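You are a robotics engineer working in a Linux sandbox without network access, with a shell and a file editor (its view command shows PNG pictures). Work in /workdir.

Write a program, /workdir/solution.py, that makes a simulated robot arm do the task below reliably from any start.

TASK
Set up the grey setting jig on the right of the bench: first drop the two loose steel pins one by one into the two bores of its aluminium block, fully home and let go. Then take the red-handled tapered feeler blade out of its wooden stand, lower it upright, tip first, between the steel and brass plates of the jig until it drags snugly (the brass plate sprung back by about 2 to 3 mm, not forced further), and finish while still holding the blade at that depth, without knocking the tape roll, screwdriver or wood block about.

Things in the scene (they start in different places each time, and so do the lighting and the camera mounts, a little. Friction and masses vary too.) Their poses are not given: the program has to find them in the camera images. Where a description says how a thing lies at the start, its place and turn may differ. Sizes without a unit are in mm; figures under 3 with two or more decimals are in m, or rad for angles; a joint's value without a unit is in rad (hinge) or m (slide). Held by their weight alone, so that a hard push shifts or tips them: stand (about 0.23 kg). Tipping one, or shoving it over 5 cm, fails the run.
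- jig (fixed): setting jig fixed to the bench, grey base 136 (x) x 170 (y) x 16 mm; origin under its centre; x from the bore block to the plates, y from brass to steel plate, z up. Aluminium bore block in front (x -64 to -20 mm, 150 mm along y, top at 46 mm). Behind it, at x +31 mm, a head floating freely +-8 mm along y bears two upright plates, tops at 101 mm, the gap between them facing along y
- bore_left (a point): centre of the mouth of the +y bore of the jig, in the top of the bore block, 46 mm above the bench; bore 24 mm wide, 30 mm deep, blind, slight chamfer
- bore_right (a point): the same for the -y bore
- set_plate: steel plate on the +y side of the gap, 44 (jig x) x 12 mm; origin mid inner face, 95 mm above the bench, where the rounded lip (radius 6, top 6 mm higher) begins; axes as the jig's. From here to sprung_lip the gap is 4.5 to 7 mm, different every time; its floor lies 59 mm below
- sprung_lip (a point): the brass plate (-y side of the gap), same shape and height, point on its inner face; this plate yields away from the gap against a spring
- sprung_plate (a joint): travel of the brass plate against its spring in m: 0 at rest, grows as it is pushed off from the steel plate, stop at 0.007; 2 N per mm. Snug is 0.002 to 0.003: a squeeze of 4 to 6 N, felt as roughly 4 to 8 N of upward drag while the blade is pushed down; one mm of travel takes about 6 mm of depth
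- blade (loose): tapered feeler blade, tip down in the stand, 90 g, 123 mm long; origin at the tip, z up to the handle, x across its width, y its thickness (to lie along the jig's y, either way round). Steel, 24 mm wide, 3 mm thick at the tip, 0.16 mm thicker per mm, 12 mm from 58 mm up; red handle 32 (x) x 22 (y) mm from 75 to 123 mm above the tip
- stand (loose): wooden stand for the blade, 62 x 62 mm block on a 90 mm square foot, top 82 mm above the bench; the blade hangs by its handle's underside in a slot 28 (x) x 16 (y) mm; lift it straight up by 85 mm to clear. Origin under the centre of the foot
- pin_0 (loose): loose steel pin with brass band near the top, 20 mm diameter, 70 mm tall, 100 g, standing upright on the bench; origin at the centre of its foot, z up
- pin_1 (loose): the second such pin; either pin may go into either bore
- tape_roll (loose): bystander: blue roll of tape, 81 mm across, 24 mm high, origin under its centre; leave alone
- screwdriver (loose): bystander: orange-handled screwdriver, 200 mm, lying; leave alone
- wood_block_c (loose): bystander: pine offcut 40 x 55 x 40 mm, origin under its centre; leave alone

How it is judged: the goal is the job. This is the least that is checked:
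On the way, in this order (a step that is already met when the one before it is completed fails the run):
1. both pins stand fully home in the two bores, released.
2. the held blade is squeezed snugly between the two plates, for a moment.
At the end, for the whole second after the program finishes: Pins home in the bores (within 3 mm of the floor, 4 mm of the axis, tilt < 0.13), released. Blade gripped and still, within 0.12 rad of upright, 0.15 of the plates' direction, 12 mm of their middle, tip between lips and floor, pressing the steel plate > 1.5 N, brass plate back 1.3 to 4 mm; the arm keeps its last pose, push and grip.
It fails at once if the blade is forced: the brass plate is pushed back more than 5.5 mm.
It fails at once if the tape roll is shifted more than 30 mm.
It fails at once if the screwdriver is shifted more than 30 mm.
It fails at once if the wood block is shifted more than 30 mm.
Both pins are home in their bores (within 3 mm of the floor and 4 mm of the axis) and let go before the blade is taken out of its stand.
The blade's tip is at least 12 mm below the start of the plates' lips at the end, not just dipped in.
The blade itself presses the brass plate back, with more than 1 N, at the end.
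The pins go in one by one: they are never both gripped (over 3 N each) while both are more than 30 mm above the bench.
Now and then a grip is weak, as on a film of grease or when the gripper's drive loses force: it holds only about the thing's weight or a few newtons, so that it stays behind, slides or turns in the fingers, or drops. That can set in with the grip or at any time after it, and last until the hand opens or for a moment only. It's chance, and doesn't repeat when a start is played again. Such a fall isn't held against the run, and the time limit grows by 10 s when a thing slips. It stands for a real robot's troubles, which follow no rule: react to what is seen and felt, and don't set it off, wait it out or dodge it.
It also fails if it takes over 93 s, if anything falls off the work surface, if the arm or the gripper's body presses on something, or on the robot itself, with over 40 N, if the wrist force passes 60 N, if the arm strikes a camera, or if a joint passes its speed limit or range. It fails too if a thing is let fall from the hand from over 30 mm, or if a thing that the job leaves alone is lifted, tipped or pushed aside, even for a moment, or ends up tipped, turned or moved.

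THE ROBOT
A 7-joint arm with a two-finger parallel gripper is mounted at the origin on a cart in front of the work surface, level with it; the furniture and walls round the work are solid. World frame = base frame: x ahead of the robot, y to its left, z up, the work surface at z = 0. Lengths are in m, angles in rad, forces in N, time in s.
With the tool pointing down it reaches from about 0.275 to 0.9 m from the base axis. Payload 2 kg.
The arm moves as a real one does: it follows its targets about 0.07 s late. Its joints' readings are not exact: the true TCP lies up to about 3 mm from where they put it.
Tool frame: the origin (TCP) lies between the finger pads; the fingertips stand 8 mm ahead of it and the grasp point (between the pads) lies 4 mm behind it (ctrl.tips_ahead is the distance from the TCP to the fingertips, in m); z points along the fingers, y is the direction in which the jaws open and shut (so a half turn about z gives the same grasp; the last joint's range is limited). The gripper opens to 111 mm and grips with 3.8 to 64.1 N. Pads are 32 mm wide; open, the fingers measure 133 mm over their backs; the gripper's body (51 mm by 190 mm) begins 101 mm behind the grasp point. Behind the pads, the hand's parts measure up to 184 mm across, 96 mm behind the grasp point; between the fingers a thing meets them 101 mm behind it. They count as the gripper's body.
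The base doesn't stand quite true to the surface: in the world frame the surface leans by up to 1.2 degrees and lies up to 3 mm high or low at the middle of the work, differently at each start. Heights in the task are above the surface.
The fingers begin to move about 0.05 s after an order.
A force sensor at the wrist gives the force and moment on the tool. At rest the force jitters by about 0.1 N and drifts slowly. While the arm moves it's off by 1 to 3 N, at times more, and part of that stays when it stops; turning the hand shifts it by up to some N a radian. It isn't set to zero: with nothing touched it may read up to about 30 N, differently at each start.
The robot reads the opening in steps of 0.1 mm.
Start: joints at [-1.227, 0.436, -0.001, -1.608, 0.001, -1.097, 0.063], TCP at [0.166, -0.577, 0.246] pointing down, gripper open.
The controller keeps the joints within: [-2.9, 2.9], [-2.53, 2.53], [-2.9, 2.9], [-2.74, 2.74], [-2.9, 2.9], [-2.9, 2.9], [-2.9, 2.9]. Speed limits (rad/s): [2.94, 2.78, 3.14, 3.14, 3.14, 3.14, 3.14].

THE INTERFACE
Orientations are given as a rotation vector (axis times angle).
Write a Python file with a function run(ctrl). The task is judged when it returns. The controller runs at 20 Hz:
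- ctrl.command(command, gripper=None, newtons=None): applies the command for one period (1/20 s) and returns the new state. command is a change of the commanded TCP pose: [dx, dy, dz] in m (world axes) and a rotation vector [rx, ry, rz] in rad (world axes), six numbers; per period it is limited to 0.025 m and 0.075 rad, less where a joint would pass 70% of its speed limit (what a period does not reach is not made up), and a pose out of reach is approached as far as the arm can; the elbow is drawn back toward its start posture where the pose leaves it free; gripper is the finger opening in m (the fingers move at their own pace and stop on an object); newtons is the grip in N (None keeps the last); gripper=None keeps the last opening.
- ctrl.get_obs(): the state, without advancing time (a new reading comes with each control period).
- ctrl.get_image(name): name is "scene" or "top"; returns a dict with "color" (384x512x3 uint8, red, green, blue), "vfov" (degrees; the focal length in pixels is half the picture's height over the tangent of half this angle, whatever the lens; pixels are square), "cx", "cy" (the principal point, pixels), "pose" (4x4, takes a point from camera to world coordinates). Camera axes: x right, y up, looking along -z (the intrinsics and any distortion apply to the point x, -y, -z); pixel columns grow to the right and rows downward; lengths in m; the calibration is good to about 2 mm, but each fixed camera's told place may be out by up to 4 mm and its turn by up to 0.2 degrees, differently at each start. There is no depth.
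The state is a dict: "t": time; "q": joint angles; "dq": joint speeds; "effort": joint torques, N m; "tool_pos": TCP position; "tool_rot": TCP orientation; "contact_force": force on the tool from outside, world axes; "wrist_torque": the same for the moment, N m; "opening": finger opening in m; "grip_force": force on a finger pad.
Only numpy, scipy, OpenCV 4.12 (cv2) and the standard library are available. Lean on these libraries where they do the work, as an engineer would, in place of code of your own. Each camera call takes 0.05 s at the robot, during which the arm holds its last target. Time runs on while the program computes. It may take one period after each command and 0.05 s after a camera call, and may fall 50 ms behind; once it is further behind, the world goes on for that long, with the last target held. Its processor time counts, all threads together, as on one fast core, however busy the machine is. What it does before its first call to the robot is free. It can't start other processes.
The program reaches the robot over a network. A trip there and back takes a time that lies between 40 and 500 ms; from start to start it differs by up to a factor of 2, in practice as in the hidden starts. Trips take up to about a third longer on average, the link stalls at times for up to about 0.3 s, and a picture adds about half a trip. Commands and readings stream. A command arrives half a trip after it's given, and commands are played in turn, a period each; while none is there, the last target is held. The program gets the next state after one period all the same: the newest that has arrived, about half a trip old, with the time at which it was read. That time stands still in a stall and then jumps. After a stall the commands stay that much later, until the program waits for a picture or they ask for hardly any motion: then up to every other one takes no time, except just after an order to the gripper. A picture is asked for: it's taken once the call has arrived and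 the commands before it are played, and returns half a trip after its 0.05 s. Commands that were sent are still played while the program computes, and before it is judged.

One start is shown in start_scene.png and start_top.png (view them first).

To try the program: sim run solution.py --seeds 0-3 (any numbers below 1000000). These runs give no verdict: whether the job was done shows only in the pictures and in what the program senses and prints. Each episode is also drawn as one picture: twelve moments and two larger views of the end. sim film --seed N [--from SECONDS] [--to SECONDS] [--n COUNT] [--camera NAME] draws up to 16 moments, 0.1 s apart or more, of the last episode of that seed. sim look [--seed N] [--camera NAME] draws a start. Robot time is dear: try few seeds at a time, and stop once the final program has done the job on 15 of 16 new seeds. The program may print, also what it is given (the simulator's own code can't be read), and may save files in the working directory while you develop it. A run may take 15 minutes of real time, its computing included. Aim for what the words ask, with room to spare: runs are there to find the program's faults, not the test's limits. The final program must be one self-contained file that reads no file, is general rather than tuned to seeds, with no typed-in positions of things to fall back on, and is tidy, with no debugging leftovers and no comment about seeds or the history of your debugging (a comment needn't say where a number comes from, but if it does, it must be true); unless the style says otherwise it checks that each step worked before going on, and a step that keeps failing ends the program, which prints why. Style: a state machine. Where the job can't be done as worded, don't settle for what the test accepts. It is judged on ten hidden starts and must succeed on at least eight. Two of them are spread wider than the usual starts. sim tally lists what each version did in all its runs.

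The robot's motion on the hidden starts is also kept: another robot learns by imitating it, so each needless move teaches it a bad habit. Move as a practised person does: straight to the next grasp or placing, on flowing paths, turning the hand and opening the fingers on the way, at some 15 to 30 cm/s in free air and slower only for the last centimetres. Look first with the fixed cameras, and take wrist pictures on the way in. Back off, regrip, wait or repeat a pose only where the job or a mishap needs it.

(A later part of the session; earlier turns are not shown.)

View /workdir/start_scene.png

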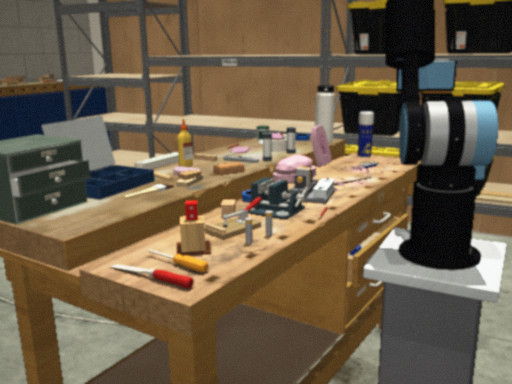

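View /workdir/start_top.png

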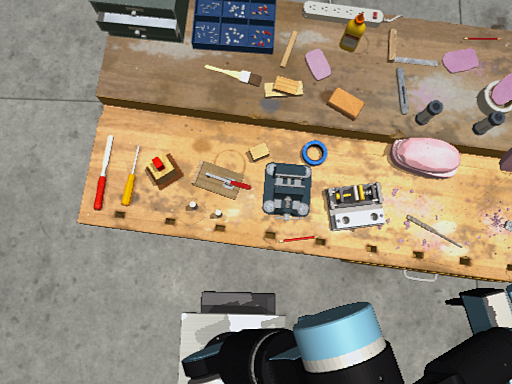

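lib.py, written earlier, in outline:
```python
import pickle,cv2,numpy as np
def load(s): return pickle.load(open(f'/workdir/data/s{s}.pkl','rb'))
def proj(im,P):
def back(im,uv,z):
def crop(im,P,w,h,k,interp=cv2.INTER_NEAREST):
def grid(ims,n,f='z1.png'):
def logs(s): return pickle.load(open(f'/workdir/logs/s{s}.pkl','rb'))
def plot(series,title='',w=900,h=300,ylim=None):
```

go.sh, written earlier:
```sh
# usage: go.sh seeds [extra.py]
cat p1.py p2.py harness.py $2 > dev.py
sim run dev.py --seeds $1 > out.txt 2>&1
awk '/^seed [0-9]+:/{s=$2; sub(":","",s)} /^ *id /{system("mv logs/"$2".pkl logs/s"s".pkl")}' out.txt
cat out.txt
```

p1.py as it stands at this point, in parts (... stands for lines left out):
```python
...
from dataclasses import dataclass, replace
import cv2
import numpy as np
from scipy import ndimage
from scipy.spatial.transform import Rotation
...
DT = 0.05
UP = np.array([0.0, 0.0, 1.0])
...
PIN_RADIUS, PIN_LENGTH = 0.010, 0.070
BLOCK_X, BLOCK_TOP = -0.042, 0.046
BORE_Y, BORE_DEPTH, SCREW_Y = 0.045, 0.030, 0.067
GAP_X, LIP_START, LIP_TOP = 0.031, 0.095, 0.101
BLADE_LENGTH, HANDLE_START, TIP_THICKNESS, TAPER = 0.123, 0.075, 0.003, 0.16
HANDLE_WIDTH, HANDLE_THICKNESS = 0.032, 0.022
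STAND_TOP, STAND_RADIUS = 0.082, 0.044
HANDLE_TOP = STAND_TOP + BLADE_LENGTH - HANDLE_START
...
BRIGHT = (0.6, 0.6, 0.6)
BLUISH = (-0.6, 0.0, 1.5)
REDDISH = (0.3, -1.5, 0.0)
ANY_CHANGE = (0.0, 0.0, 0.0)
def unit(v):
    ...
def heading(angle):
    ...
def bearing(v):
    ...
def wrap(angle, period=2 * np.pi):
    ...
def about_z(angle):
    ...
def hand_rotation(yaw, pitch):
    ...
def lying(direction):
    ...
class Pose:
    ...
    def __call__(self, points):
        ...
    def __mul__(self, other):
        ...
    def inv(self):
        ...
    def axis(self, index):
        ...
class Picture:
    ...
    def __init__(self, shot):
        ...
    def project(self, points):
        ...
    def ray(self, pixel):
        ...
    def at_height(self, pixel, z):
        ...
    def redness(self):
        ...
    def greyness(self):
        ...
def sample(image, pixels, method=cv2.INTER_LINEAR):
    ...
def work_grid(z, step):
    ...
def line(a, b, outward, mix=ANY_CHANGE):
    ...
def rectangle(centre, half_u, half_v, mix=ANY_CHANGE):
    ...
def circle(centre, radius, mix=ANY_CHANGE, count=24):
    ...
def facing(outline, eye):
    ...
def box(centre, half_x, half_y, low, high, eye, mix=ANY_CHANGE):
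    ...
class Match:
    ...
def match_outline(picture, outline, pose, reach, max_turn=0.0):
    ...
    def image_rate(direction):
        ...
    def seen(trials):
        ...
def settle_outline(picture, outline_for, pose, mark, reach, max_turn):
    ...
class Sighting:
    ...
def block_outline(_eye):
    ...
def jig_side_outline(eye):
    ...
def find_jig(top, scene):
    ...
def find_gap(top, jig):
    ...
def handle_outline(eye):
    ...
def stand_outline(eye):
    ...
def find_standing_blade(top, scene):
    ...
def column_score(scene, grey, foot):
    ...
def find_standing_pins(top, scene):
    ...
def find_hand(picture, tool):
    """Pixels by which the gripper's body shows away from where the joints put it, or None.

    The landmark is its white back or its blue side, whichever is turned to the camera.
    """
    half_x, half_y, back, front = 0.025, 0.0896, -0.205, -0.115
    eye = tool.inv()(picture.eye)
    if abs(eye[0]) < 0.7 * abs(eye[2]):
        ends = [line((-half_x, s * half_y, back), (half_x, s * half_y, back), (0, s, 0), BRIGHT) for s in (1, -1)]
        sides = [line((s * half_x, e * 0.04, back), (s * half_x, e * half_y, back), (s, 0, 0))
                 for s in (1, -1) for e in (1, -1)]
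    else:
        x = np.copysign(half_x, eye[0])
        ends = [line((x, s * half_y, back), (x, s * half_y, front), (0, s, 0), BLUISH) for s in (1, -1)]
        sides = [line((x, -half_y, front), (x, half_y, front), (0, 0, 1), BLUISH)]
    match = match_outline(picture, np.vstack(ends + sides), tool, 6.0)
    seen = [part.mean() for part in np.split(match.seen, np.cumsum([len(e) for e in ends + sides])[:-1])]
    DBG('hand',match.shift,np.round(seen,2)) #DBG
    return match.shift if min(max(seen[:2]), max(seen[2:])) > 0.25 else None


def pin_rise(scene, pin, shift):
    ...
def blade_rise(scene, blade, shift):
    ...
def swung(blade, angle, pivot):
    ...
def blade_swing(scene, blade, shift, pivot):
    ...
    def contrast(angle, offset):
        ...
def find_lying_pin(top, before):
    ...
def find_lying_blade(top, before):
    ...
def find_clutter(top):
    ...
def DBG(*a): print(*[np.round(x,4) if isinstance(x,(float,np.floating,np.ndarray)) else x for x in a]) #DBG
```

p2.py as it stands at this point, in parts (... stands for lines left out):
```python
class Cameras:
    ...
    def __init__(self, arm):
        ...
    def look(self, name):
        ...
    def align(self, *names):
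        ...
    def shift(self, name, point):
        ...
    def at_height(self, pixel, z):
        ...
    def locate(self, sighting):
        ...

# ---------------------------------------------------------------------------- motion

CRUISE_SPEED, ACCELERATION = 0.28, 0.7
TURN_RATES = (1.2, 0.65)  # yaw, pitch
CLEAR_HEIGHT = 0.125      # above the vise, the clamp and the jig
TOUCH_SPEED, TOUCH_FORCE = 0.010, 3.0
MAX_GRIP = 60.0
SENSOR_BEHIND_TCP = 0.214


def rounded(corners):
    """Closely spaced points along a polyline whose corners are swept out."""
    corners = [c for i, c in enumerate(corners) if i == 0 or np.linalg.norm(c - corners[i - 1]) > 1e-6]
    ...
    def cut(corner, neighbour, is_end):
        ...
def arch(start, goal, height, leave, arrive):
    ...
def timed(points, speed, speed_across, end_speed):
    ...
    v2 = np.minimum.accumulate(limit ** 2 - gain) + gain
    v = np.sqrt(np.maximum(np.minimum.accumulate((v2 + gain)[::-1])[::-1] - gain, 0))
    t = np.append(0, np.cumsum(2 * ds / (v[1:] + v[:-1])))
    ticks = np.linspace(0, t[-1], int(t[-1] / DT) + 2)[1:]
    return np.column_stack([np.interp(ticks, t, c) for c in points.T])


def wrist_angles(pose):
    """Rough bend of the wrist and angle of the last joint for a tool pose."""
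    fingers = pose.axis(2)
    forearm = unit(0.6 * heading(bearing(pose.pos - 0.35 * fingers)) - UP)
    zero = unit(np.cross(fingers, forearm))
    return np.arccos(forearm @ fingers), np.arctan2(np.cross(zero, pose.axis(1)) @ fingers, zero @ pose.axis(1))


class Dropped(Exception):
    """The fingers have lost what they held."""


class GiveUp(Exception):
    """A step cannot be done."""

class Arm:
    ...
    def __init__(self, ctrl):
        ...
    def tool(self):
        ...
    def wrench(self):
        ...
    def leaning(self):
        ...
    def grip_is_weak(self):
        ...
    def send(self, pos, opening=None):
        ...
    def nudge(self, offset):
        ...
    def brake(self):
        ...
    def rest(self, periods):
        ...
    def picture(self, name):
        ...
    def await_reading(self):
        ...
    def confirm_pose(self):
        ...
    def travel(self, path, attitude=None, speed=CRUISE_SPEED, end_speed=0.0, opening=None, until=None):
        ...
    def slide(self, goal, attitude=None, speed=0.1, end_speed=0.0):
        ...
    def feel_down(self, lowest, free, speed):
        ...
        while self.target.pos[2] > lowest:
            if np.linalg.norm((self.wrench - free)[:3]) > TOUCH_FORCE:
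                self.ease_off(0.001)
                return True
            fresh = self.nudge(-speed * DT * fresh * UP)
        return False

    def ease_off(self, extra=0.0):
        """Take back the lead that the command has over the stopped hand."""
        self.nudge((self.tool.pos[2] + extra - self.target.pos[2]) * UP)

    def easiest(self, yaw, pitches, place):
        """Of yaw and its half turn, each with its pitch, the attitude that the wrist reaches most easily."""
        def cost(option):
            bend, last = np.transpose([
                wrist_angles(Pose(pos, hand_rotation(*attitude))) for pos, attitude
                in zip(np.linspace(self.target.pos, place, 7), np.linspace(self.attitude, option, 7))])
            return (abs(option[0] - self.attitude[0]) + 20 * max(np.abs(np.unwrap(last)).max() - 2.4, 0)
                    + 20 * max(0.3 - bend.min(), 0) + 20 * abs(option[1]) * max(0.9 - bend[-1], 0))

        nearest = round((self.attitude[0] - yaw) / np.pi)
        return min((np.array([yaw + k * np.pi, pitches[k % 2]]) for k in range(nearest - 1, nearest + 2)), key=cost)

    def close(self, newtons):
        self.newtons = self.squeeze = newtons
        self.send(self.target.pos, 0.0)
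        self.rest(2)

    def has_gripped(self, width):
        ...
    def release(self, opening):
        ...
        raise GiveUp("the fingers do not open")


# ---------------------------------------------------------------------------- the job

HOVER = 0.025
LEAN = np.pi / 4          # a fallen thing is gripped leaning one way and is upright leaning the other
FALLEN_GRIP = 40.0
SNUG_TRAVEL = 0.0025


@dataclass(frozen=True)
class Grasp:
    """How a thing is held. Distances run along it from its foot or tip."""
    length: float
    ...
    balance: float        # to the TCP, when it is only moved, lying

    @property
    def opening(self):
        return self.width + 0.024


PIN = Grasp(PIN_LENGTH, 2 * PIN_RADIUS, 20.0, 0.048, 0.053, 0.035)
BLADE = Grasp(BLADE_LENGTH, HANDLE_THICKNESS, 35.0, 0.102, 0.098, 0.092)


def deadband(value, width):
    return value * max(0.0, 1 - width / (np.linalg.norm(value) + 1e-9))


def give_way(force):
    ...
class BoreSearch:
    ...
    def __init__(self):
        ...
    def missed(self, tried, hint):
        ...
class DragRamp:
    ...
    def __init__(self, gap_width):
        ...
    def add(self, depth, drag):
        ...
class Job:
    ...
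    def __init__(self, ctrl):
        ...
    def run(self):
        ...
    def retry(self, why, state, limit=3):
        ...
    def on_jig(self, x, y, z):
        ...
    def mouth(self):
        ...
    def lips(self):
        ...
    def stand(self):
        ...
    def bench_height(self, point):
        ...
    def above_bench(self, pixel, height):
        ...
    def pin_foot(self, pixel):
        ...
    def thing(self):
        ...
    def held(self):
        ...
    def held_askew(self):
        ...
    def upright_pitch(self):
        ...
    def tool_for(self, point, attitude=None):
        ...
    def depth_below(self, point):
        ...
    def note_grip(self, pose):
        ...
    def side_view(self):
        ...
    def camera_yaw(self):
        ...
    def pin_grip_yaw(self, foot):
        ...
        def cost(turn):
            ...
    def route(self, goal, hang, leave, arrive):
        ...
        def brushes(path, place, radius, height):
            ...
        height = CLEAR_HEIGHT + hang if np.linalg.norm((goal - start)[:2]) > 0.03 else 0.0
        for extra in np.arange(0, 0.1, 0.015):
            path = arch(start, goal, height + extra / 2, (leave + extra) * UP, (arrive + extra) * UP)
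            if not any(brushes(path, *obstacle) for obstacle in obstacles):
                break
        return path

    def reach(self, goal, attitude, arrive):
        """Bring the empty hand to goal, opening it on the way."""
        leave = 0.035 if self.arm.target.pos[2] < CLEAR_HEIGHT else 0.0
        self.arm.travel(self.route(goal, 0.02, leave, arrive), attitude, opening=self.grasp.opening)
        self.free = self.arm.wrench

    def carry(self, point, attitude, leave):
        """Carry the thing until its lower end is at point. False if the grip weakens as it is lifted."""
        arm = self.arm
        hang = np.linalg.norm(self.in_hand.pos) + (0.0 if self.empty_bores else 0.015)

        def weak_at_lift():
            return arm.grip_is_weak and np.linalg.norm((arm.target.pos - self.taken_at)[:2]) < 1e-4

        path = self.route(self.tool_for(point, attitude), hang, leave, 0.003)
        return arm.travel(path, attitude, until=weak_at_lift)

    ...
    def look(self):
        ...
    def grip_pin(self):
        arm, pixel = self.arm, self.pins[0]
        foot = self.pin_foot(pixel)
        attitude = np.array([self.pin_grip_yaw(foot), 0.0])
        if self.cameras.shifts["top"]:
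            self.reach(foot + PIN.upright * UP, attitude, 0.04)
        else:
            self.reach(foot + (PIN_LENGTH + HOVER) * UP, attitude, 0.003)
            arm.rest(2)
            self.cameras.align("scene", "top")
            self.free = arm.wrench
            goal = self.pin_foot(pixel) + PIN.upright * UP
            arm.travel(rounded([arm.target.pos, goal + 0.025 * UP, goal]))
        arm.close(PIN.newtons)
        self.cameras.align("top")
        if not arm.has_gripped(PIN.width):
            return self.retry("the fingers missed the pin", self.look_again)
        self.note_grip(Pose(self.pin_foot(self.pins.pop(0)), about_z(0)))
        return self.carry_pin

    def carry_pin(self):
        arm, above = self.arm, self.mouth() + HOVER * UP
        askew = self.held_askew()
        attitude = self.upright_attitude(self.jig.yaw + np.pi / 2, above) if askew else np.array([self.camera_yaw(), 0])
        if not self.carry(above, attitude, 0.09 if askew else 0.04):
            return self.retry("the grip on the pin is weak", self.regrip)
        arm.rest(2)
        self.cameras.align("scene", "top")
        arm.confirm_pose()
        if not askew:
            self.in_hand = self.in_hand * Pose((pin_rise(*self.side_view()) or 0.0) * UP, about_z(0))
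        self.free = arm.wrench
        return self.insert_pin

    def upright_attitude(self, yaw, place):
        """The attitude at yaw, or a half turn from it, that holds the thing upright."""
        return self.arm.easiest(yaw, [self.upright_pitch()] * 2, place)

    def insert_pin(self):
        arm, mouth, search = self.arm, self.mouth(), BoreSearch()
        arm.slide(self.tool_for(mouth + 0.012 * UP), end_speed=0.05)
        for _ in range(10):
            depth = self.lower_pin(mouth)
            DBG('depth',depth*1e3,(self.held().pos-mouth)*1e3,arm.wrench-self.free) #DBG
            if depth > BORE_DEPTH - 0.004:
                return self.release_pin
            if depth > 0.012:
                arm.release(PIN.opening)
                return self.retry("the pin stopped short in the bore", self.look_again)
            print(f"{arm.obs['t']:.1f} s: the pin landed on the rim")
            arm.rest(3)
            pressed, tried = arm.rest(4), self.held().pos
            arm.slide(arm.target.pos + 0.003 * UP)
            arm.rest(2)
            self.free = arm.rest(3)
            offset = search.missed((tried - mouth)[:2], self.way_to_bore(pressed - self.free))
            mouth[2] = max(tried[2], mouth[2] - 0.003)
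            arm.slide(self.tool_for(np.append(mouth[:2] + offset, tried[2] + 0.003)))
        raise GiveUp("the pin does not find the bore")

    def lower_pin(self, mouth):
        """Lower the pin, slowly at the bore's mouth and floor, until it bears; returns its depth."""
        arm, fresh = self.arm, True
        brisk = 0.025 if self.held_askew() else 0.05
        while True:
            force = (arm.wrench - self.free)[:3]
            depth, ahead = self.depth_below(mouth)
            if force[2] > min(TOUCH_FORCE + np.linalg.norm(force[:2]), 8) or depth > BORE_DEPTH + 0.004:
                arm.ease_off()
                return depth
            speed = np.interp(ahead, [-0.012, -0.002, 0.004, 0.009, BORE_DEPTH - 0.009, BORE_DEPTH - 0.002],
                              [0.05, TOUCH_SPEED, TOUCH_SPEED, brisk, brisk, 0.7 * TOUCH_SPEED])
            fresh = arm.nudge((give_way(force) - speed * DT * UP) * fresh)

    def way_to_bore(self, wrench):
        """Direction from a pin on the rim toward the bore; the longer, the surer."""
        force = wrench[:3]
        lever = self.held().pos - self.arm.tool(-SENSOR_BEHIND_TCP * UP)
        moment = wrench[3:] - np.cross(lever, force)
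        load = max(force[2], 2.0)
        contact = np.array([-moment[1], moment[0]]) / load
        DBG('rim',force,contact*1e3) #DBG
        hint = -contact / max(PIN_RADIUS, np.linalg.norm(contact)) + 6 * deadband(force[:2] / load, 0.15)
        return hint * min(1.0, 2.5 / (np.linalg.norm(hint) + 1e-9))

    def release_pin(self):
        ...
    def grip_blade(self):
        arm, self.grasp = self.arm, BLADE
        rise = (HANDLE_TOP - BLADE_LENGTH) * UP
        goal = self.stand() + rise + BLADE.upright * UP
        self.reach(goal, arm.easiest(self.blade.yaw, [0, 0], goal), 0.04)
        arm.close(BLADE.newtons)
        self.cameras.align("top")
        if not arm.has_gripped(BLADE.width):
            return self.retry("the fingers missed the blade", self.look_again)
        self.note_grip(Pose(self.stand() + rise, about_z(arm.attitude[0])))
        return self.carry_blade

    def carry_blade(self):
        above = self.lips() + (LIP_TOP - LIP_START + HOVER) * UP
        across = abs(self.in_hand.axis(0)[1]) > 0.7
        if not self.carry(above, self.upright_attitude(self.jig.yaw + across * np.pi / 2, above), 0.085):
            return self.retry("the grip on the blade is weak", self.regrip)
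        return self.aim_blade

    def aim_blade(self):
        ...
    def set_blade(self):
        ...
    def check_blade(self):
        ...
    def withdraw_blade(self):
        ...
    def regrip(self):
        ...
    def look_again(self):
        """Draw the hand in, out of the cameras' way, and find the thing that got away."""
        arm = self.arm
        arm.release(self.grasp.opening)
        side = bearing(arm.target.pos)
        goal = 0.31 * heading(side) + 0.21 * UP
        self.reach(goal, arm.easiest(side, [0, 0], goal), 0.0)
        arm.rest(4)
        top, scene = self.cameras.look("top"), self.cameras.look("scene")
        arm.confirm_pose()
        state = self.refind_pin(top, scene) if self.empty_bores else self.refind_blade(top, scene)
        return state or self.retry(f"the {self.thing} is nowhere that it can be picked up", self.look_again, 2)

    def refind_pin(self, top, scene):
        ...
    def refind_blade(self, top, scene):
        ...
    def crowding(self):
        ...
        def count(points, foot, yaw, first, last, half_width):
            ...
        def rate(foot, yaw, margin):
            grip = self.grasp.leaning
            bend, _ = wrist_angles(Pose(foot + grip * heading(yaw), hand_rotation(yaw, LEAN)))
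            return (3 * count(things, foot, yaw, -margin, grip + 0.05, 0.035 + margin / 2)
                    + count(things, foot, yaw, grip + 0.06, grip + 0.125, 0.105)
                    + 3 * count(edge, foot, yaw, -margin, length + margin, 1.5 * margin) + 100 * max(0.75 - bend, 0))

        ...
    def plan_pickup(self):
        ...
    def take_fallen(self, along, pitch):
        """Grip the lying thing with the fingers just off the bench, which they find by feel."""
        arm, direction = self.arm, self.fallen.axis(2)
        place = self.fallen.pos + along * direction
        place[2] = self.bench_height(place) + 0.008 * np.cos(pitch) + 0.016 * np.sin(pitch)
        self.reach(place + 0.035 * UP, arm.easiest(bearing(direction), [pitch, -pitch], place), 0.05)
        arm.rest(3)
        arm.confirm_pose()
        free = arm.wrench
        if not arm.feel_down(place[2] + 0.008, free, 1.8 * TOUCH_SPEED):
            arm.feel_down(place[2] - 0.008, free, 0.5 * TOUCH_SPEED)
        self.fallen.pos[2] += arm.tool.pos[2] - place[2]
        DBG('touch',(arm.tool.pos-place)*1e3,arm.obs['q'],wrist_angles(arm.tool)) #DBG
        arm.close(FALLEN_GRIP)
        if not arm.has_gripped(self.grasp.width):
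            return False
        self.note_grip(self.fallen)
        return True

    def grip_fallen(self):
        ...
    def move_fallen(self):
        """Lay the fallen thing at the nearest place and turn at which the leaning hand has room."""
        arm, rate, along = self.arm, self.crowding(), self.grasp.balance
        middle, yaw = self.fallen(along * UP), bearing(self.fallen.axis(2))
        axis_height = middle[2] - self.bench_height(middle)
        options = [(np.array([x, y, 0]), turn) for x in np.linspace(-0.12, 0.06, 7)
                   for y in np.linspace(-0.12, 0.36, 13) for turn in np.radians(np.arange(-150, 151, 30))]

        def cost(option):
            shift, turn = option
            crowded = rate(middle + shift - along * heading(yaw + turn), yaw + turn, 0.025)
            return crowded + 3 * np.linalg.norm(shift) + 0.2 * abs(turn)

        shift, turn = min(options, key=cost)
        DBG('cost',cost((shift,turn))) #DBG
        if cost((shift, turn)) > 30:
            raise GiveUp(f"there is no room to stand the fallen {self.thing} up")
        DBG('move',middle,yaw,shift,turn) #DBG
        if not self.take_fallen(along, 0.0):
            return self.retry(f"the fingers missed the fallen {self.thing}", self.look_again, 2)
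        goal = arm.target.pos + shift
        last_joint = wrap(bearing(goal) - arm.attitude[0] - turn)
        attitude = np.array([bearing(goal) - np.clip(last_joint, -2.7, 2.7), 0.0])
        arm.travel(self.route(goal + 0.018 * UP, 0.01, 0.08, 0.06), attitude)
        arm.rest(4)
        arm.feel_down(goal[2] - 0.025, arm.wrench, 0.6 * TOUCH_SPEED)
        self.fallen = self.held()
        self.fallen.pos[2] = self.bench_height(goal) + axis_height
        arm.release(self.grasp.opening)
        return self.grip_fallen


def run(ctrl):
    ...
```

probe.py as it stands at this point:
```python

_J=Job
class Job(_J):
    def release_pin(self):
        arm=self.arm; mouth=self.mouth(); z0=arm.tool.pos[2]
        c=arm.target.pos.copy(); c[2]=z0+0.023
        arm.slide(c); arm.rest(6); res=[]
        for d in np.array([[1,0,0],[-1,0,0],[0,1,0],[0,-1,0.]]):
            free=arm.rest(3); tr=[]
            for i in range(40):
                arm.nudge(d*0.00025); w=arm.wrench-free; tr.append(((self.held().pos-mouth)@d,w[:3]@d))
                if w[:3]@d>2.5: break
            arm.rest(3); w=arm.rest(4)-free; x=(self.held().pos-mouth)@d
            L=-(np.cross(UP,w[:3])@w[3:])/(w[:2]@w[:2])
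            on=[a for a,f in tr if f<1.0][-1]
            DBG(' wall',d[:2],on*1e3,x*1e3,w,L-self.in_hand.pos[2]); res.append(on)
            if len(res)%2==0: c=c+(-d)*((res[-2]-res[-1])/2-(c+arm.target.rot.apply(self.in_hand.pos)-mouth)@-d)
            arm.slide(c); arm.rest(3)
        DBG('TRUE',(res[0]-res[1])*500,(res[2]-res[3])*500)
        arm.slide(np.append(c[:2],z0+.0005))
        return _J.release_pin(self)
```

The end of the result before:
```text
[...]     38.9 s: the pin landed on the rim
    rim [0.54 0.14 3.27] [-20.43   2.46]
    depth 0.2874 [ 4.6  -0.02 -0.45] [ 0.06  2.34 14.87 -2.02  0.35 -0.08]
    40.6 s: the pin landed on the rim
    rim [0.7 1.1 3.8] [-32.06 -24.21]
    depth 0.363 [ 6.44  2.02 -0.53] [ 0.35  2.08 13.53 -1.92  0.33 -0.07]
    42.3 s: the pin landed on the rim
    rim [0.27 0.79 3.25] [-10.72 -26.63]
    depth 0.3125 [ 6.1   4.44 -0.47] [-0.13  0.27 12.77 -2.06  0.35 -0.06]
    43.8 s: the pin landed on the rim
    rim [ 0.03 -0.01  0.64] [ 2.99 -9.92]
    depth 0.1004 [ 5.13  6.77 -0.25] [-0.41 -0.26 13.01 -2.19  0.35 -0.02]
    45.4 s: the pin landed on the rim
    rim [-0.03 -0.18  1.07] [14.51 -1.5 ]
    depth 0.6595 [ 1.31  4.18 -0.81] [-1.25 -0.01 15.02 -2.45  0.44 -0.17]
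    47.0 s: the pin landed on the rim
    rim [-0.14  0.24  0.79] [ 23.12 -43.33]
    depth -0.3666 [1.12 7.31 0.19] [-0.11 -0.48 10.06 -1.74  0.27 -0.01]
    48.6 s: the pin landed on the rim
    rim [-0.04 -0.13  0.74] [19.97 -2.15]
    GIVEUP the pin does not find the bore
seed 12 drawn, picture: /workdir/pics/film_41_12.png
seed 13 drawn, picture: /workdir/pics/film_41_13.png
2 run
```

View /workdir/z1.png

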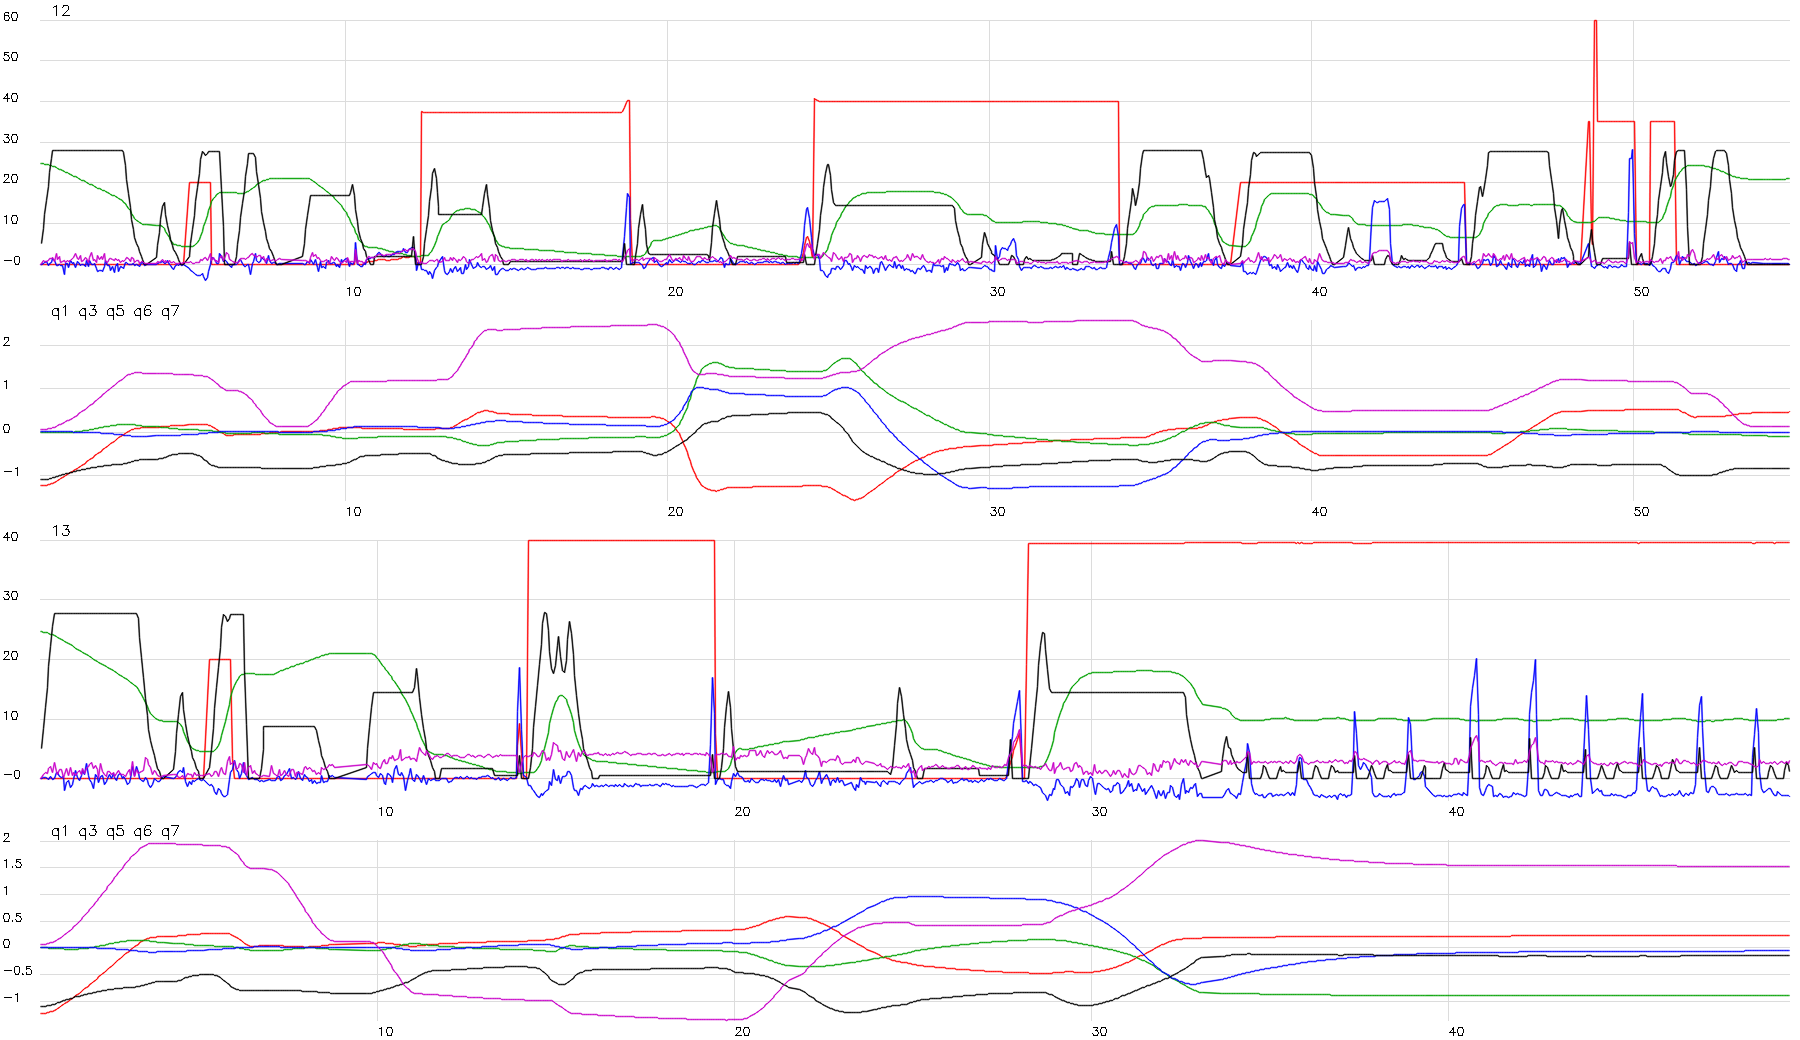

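```bash
cd /workdir; cat > t7.py <<'E'
from lib import *
import p1,sys
from p1 import *
def held(x): return Pose(x[3]['tool_pos'],Rotation.from_rotvec(x[3]['tool_rot']))*Pose(x[4][0],Rotation.from_rotvec(x[4][1]))
o=[]
for s in sys.argv[1:]:
    I=logs(s)[1]
    for i,x in enumerate(I):
        T=Pose(x[3]['tool_pos'],Rotation.from_rotvec(x[3]['tool_rot']))
        if T.axis(2)[2]>-.9 and x[4] is not None:
            p=Picture(x[2]);h=held(x);c=h([0,0,.07]);a=crop(x[2],c,40,40,6,cv2.INTER_CUBIC).copy();u=p.project(c).round()-40
            sh=find_hand(p,T);sh=0 if sh is None else sh
            for z in (0,.0585,.07): cv2.circle(a,tuple(((p.project(h([0,0,z]))+sh-u+.5)*6).astype(int)),2,(0,255,0),-1)
            o.append(a)
    l=[x for x in I if x[0]=='look_again']
    if l: o+=[crop(x[2],[.5,.1,.03],80,80,3,cv2.INTER_CUBIC) for x in l[-2:]]
grid(o,4)
E
python3 t7.py 12 13; python3 - <<'E'
from lib import *
for n in ('top','scene'):
  S=np.array([[logs(s)[1][-1][5][n][k][1] for k in (0,2,1,3)] for s in range(1,11)])
  print(n,'mean',S.mean(0).ravel(),'\n diffs',(S[:,1]-S[:,0]).std(0),(S[:,3]-S[:,2]).std(0),(S[:,2:].mean(1)-S[:,:2].mean(1)).std(0))
E
```

View /workdir/z1.png

```text
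hand [ 1.125 -0.875] [0.68 0.46 0.48 0.34 0.62 0.59]
hand [-1.9167  0.7083] [0.79 0.79 0.42 0.46 0.54 0.48]
hand [ 1.7083 -1.0417] [0.69 0.08 0.67 0.19 0.6  0.18]
hand [-1.1667  0.25  ] [0.78 0.76 0.4  0.42 0.64 0.53]
top mean [0.3292 0.3333 0.2875 0.125  0.1667 0.4333 0.0125 0.5792] 
 diffs [0.2007 0.2342] [0.1208 0.1308] [0.4234 0.3636]
scene mean [ 0.3167 -1.0208  0.0167 -1.3875 -0.025  -0.6792 -0.0417 -0.775 ] 
 diffs [0.1523 0.1   ] [0.2291 0.0747] [0.1603 0.1901]
```

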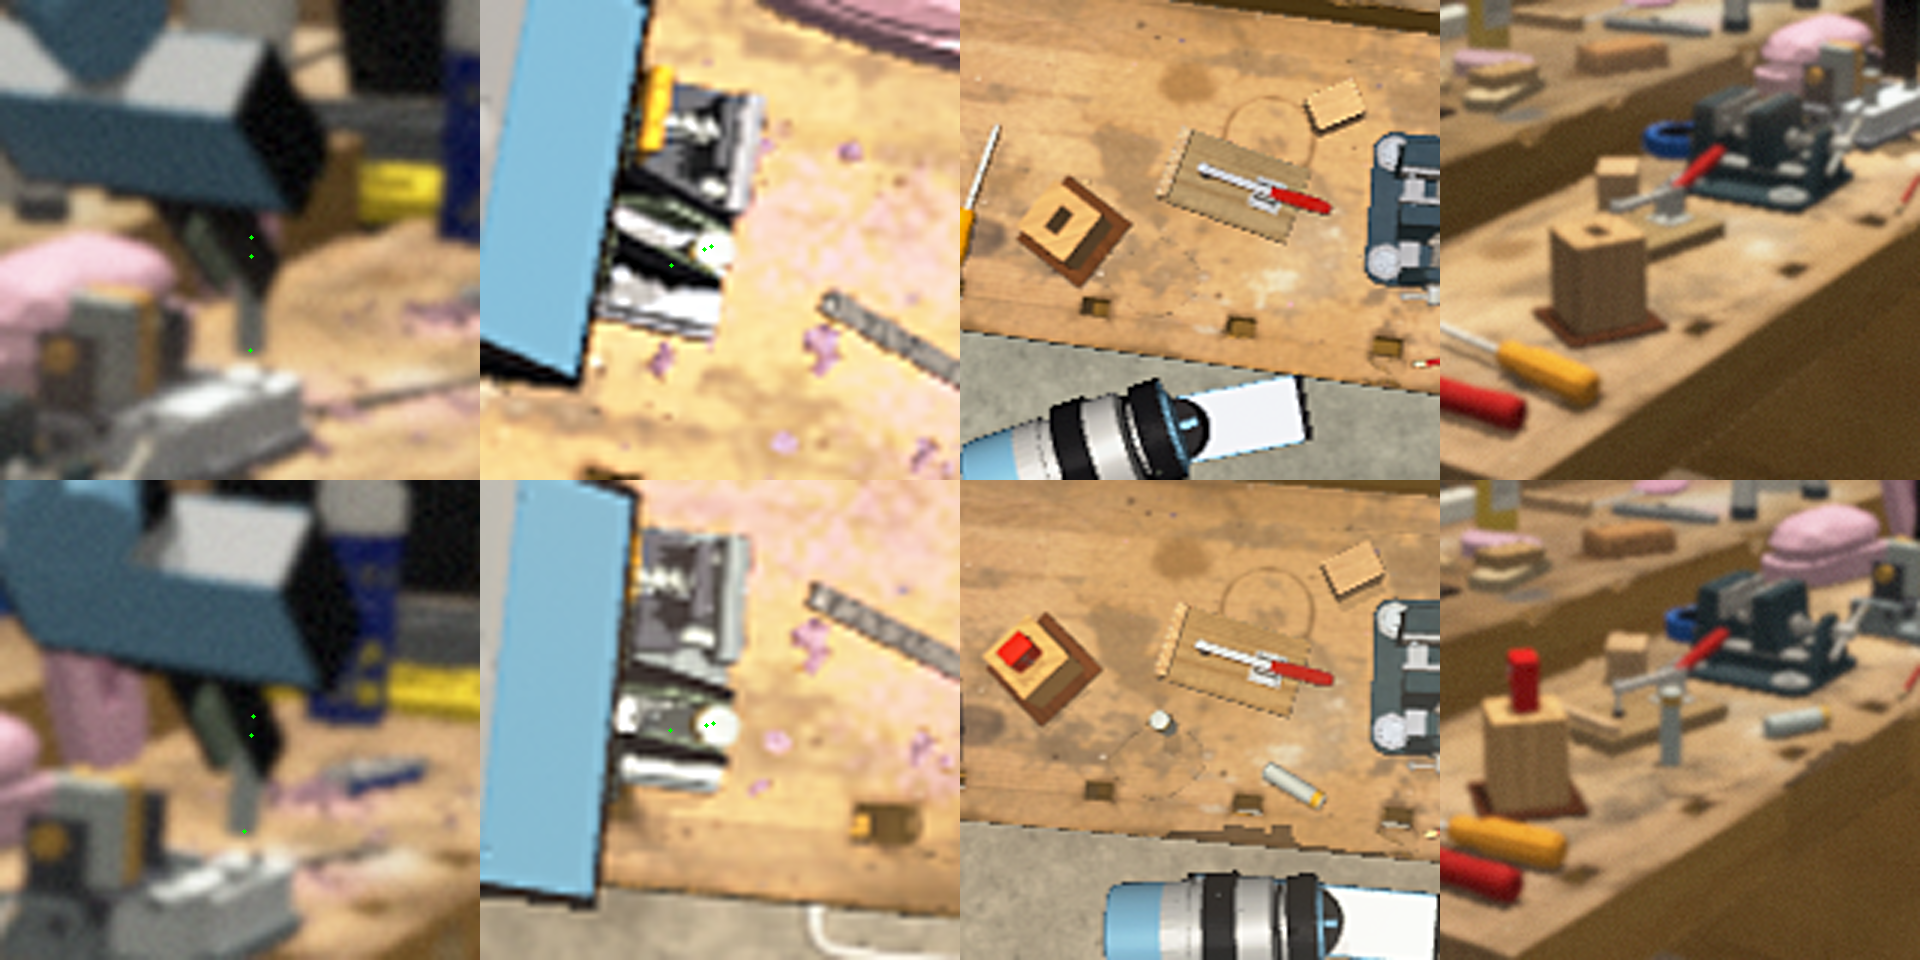

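```bash
cd /workdir; sim film --seed 12 --from 51 --to 52.5 --n 8 --camera top; cat > ed.py <<'E'
def rep(s,a,b):
    assert s.count(a)==1,(s.count(a),a); return s.replace(a,b)
def cut(s,a,b,new):
    i=s.index(a);j=s.index(b,i);return s[:i]+new+s[j:]
E
python3 - <<'E'
from ed import *
s=open('p1.py').read()
s=rep(s,"0.025, 0.0896, -0.205, -0.115","0.025, 0.0894, -0.209, -0.119")
open('p1.py','w').write(s)
s=open('p2.py').read()
s=cut(s,"def wrist_angles","class Dropped","")
s=cut(s,"    def easiest(","    def close(",'''    def easiest_yaw(self, yaw, place):
        """yaw or its half turn: the smaller turn for the hand that the last joint can make at place."""
        now = self.attitude[0]
        options = now + wrap(yaw - now, np.pi) + np.pi * np.array([0, 1, -1])
        return min(options, key=lambda option: abs(option - now) + 10 * (abs(option - bearing(place)) > YAW_RANGE))

''')
s=rep(s,"MAX_GRIP = 60.0","YAW_RANGE = 2.5           # of the hand, either way from the arm's own direction\nMAX_GRIP = 60.0")
s=rep(s,"FALLEN_GRIP = 40.0\n","LEAN_RANGE = 1.8          # leaning further toward the base would straighten the wrist\n")
s=rep(s,"arm.close(FALLEN_GRIP)","arm.close(MAX_GRIP if pitch else self.grasp.newtons)")
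s=rep(s,"20.0, 0.048,","20.0, 0.046,");s=rep(s,"35.0, 0.102,","35.0, 0.099,")
s=rep(s,"self.upright_attitude(self.jig.yaw + np.pi / 2, above) if askew else np.array([self.camera_yaw(), 0])","np.array([self.jig.yaw - np.pi / 2, self.upright_pitch()] if askew else [self.camera_yaw(), 0.0])")
s=cut(s,"    def upright_attitude","    def insert_pin","")
s=rep(s,"arm.easiest(self.blade.yaw, [0, 0], goal)","np.array([arm.easiest_yaw(self.blade.yaw, goal), 0.0])")
s=cut(s,"        across = abs(self.in_hand.axis(0)[1])","            return self.retry(\"the grip on the blade",'''        yaw = self.arm.easiest_yaw(self.jig.yaw, above)
        if self.held_askew():
            by_its_edges = abs(self.in_hand.axis(0)[1]) > 0.7
            yaw = self.jig.yaw - by_its_edges * np.pi / 2
        if not self.carry(above, np.array([yaw, self.upright_pitch()]), 0.085):
''')
s=rep(s,"arm.easiest(side, [0, 0], goal)","np.array([arm.easiest_yaw(side, goal), 0.0])")
s=cut(s,"        self.reach(place + 0.035","        arm.rest(3)",'''        yaw = bearing(place) + wrap(bearing(direction) - bearing(place))
        if abs(yaw - bearing(place)) > YAW_RANGE:
            yaw = arm.easiest_yaw(yaw, place)
        self.reach(place + 0.035 * UP, np.array([yaw, pitch]), 0.05, self.grasp.width + 0.014)
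''')
s=rep(s,",wrist_angles(arm.tool))",")")
s=rep(s,"def reach(self, goal, attitude, arrive):","def reach(self, goal, attitude, arrive, opening=None):")
s=rep(s,"opening=self.grasp.opening)","opening=opening or self.grasp.opening)")
s=rep(s,"            bend, _ = wrist_angles(Pose(foot + grip * heading(yaw), hand_rotation(yaw, LEAN)))\n","            if abs(wrap(yaw - bearing(foot + grip * heading(yaw)))) > LEAN_RANGE:\n                return np.inf\n")
s=rep(s," + 100 * max(0.75 - bend, 0))",")")
s=rep(s,'''        arm.release(self.grasp.opening)
        return self.grip_fallen''','''        arm.release(self.grasp.width + 0.014)
        return self.grip_fallen''')
s=rep(s,'''        brisk = 0.025 if self.held_askew() else 0.05
''','''        care = 0.5 if self.held_askew() else 1.0
''')
s=rep(s,"speed = np.interp(ahead, [-0.012, -0.002, 0.004, 0.009, BORE_DEPTH - 0.009, BORE_DEPTH - 0.002],\n                              [0.05, TOUCH_SPEED, TOUCH_SPEED, brisk, brisk, 0.7 * TOUCH_SPEED])","speed = care * np.interp(ahead, [-0.012, -0.002, 0.004, 0.009, BORE_DEPTH - 0.009, BORE_DEPTH - 0.002],\n                                     [0.05, TOUCH_SPEED, TOUCH_SPEED, 0.05, 0.05, 0.7 * TOUCH_SPEED])")
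s=rep(s,'''            arm.rest(3)
            pressed, tried = arm.rest(4), self.held().pos
''','''            pressed, tried = arm.press(self.free, 5.0), self.held().pos
''')
s=rep(s,'''    def ease_off(self''','''    def press(self, free, newtons):
        """Bear down lightly on what the hand has met; returns the mean wrench."""
        self.rest(3)
        for _ in range(4):
            self.nudge(np.clip((self.wrench - free)[2] - newtons, -4, 4) * 2e-5 * UP)
        return self.rest(4)

    def ease_off(self''')
s=rep(s,'''        return hint * min(1.0, 2.5 / (np.linalg.norm(hint) + 1e-9))''','''        return hint * min(np.clip(force[2] / 4, 0, 1), 2.0 / (np.linalg.norm(hint) + 1e-9))''')
s=s.replace("        self.free = self.arm.wrench\n\n    def carry(","\n    def carry(").replace("            self.free = arm.wrench\n            goal = self.pin_foot","            goal = self.pin_foot")
open('p2.py','w').write(s)
E
cat > probe.py <<'E'

_J=Job
class Job(_J):
    def release_pin(self):
        arm=self.arm; mouth=self.mouth(); z0=arm.tool.pos[2]
        c=arm.target.pos.copy(); c[2]=z0+0.025
        arm.slide(c,speed=.04); arm.rest(4); res=[]; ty,tx=arm.target.axis(1),arm.target.axis(0)
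        for d in (ty,-ty,tx,-tx):
            free=arm.rest(3); on=(self.held().pos-mouth)@d
            for i in range(50):
                arm.nudge(d*0.0002); w=arm.wrench-free
                if np.cross(UP,d)@w[3:]>0.09: break
                on=(self.held().pos-mouth)@d
            res.append(on)
            if len(res)%2==0: c=c+(-d)*((res[-2]-res[-1])/2-(c+arm.target.rot.apply(self.in_hand.pos)-mouth)@-d)
            arm.nudge(-d*.002); arm.slide(c); arm.rest(3)
        DBG('TRUE tool y,x',(res[0]-res[1])*500,(res[2]-res[3])*500,'play',(res[0]+res[1])*1e3,(res[2]+res[3])*1e3)
        arm.slide(np.append(c[:2],z0+.001),speed=.04)
        n=_J.release_pin(self)
        return n if self.empty_bores else None
E
sh go.sh 9,12,13,14,15 probe.py | sh f.sh | grep -v ==
```

```text
picture: /workdir/pics/part_1_12.png
seed 9: ran (34.46 s, 0.18 s of it while the program computed)
  peaks (forces smoothed over 0.04 s; joint_speed as a share of its limit): {'wrist_N': 14.0, 'joint_speed': 0.21}
    inhand [-0.19 -0.49 47.21]
    slide 1.5 0.2059
    depth 30.1363 [  0.41  -0.64 -30.17] [ 1.    2.23 11.97  0.54 -0.11 -0.  ]
    TRUE tool y,x -0.0546 0.4507 play 0.0518 0.3019
    inhand [-0.86 -0.02 47.28]
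    slide 1.5 0.2019
    depth 0.5445 [ 0.34 -0.67 -0.84] [-0.12  0.96  7.95  0.25  0.11 -0.  ]
    23.3 s: the pin landed on the rim
    rim [0.01 0.23 0.57] [ 7.72 -7.24]
    depth 30.2249 [  0.21   1.35 -30.26] [-0.21  1.65 14.67  0.45  0.05 -0.  ]
    TRUE tool y,x -2.2913 -0.2484 play 3.6089 4.1638
    DONE
seed 12: ran (34.53 s, 0.22 s of it while the program computed)
  peaks (forces smoothed over 0.04 s; joint_speed as a share of its limit): {'wrist_N': 13.74, 'joint_speed': 0.22}
    inhand [-0.3  -0.03 46.87]
    slide 0.5 0.1972
    depth 28.7508 [  0.22  -0.81 -28.83] [-0.32  1.42 11.87  0.41  0.03  0.  ]
    TRUE tool y,x -0.2593 0.6659 play 1.162 0.0647
    inhand [-0.83  0.27 46.77]
    slide -0.5 0.1876
    depth -0.0862 [ 0.29 -0.63 -0.1 ] [-1.05  1.97  9.27  0.46  0.24 -0.02]
    23.4 s: the pin landed on the rim
    rim [-0.21  0.85 -0.24] [ -6.9  -13.08]
    depth 29.3883 [  0.72   1.64 -29.45] [-0.53  1.5  14.77  0.42  0.02 -0.  ]
    TRUE tool y,x -0.2648 -2.092 play 3.6442 4.1891
    DONE
seed 13: ran (34.33 s, 0.2 s of it while the program computed)
  peaks (forces smoothed over 0.04 s; joint_speed as a share of its limit): {'wrist_N': 16.75, 'joint_speed': 0.3}
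    inhand [-0.26 -0.12 46.8 ]
    slide 1.5 0.2
    depth 28.7994 [  0.11  -0.62 -28.92] [ 0.07  0.55 14.44  0.2  -0.01  0.  ]
    TRUE tool y,x -1.3374 0.1858 play 3.9377 4.1556
    inhand [-0.23  0.26 46.99]
    slide 0.5 0.2136
    depth 29.0053 [  0.17  -0.55 -29.03] [-0.38  1.83 18.1   0.5  -0.01 -0.01]
    TRUE tool y,x -1.1119 0.7373 play 3.7153 4.1332
    DONE
seed 14: ran (32.34 s, 0.31 s of it while the program computed)
  peaks (forces smoothed over 0.04 s; joint_speed as a share of its limit): {'wrist_N': 14.75, 'joint_speed': 0.23}
    inhand [-0.7  -0.09 46.7 ]
    slide -1.5 0.1748
    depth 28.0615 [ -0.08  -0.47 -28.08] [-1.41  3.1  10.61  0.69  0.35 -0.01]
    TRUE tool y,x -0.0188 0.3498 play -0.0729 0.3668
    inhand [-0.5  -0.03 46.83]
    slide -1.5 0.1898
    depth 28.609 [  0.42  -0.79 -28.65] [-0.39  1.73 14.11  0.43  0.09 -0.01]
    TRUE tool y,x -0.7546 -1.0577 play 2.1855 3.9679
    DONE
seed 15: ran (40.3 s, 0.38 s of it while the program computed)
  peaks (forces smoothed over 0.04 s; joint_speed as a share of its limit): {'wrist_N': 13.38, 'joint_speed': 0.23}
    inhand [-0.54 -0.18 46.9 ]
    slide 0.5 0.1977
    depth 34.1257 [  0.1   -0.55 -34.49] [-0.35 -0.6   2.95 -0.04  0.02 -0.  ]
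    TRUE tool y,x -1.2616 0.4532 play 3.7194 19.0395
    inhand [-1.18  0.39 46.05]
    slide -3.5 0.1937
    depth 29.0091 [  0.46  -0.92 -29.06] [ 0.04  2.35 13.78  0.59 -0.01 -0.01]
    TRUE tool y,x -1.3185 -1.1839 play 2.5925 3.9474
    DONE
5 run
```

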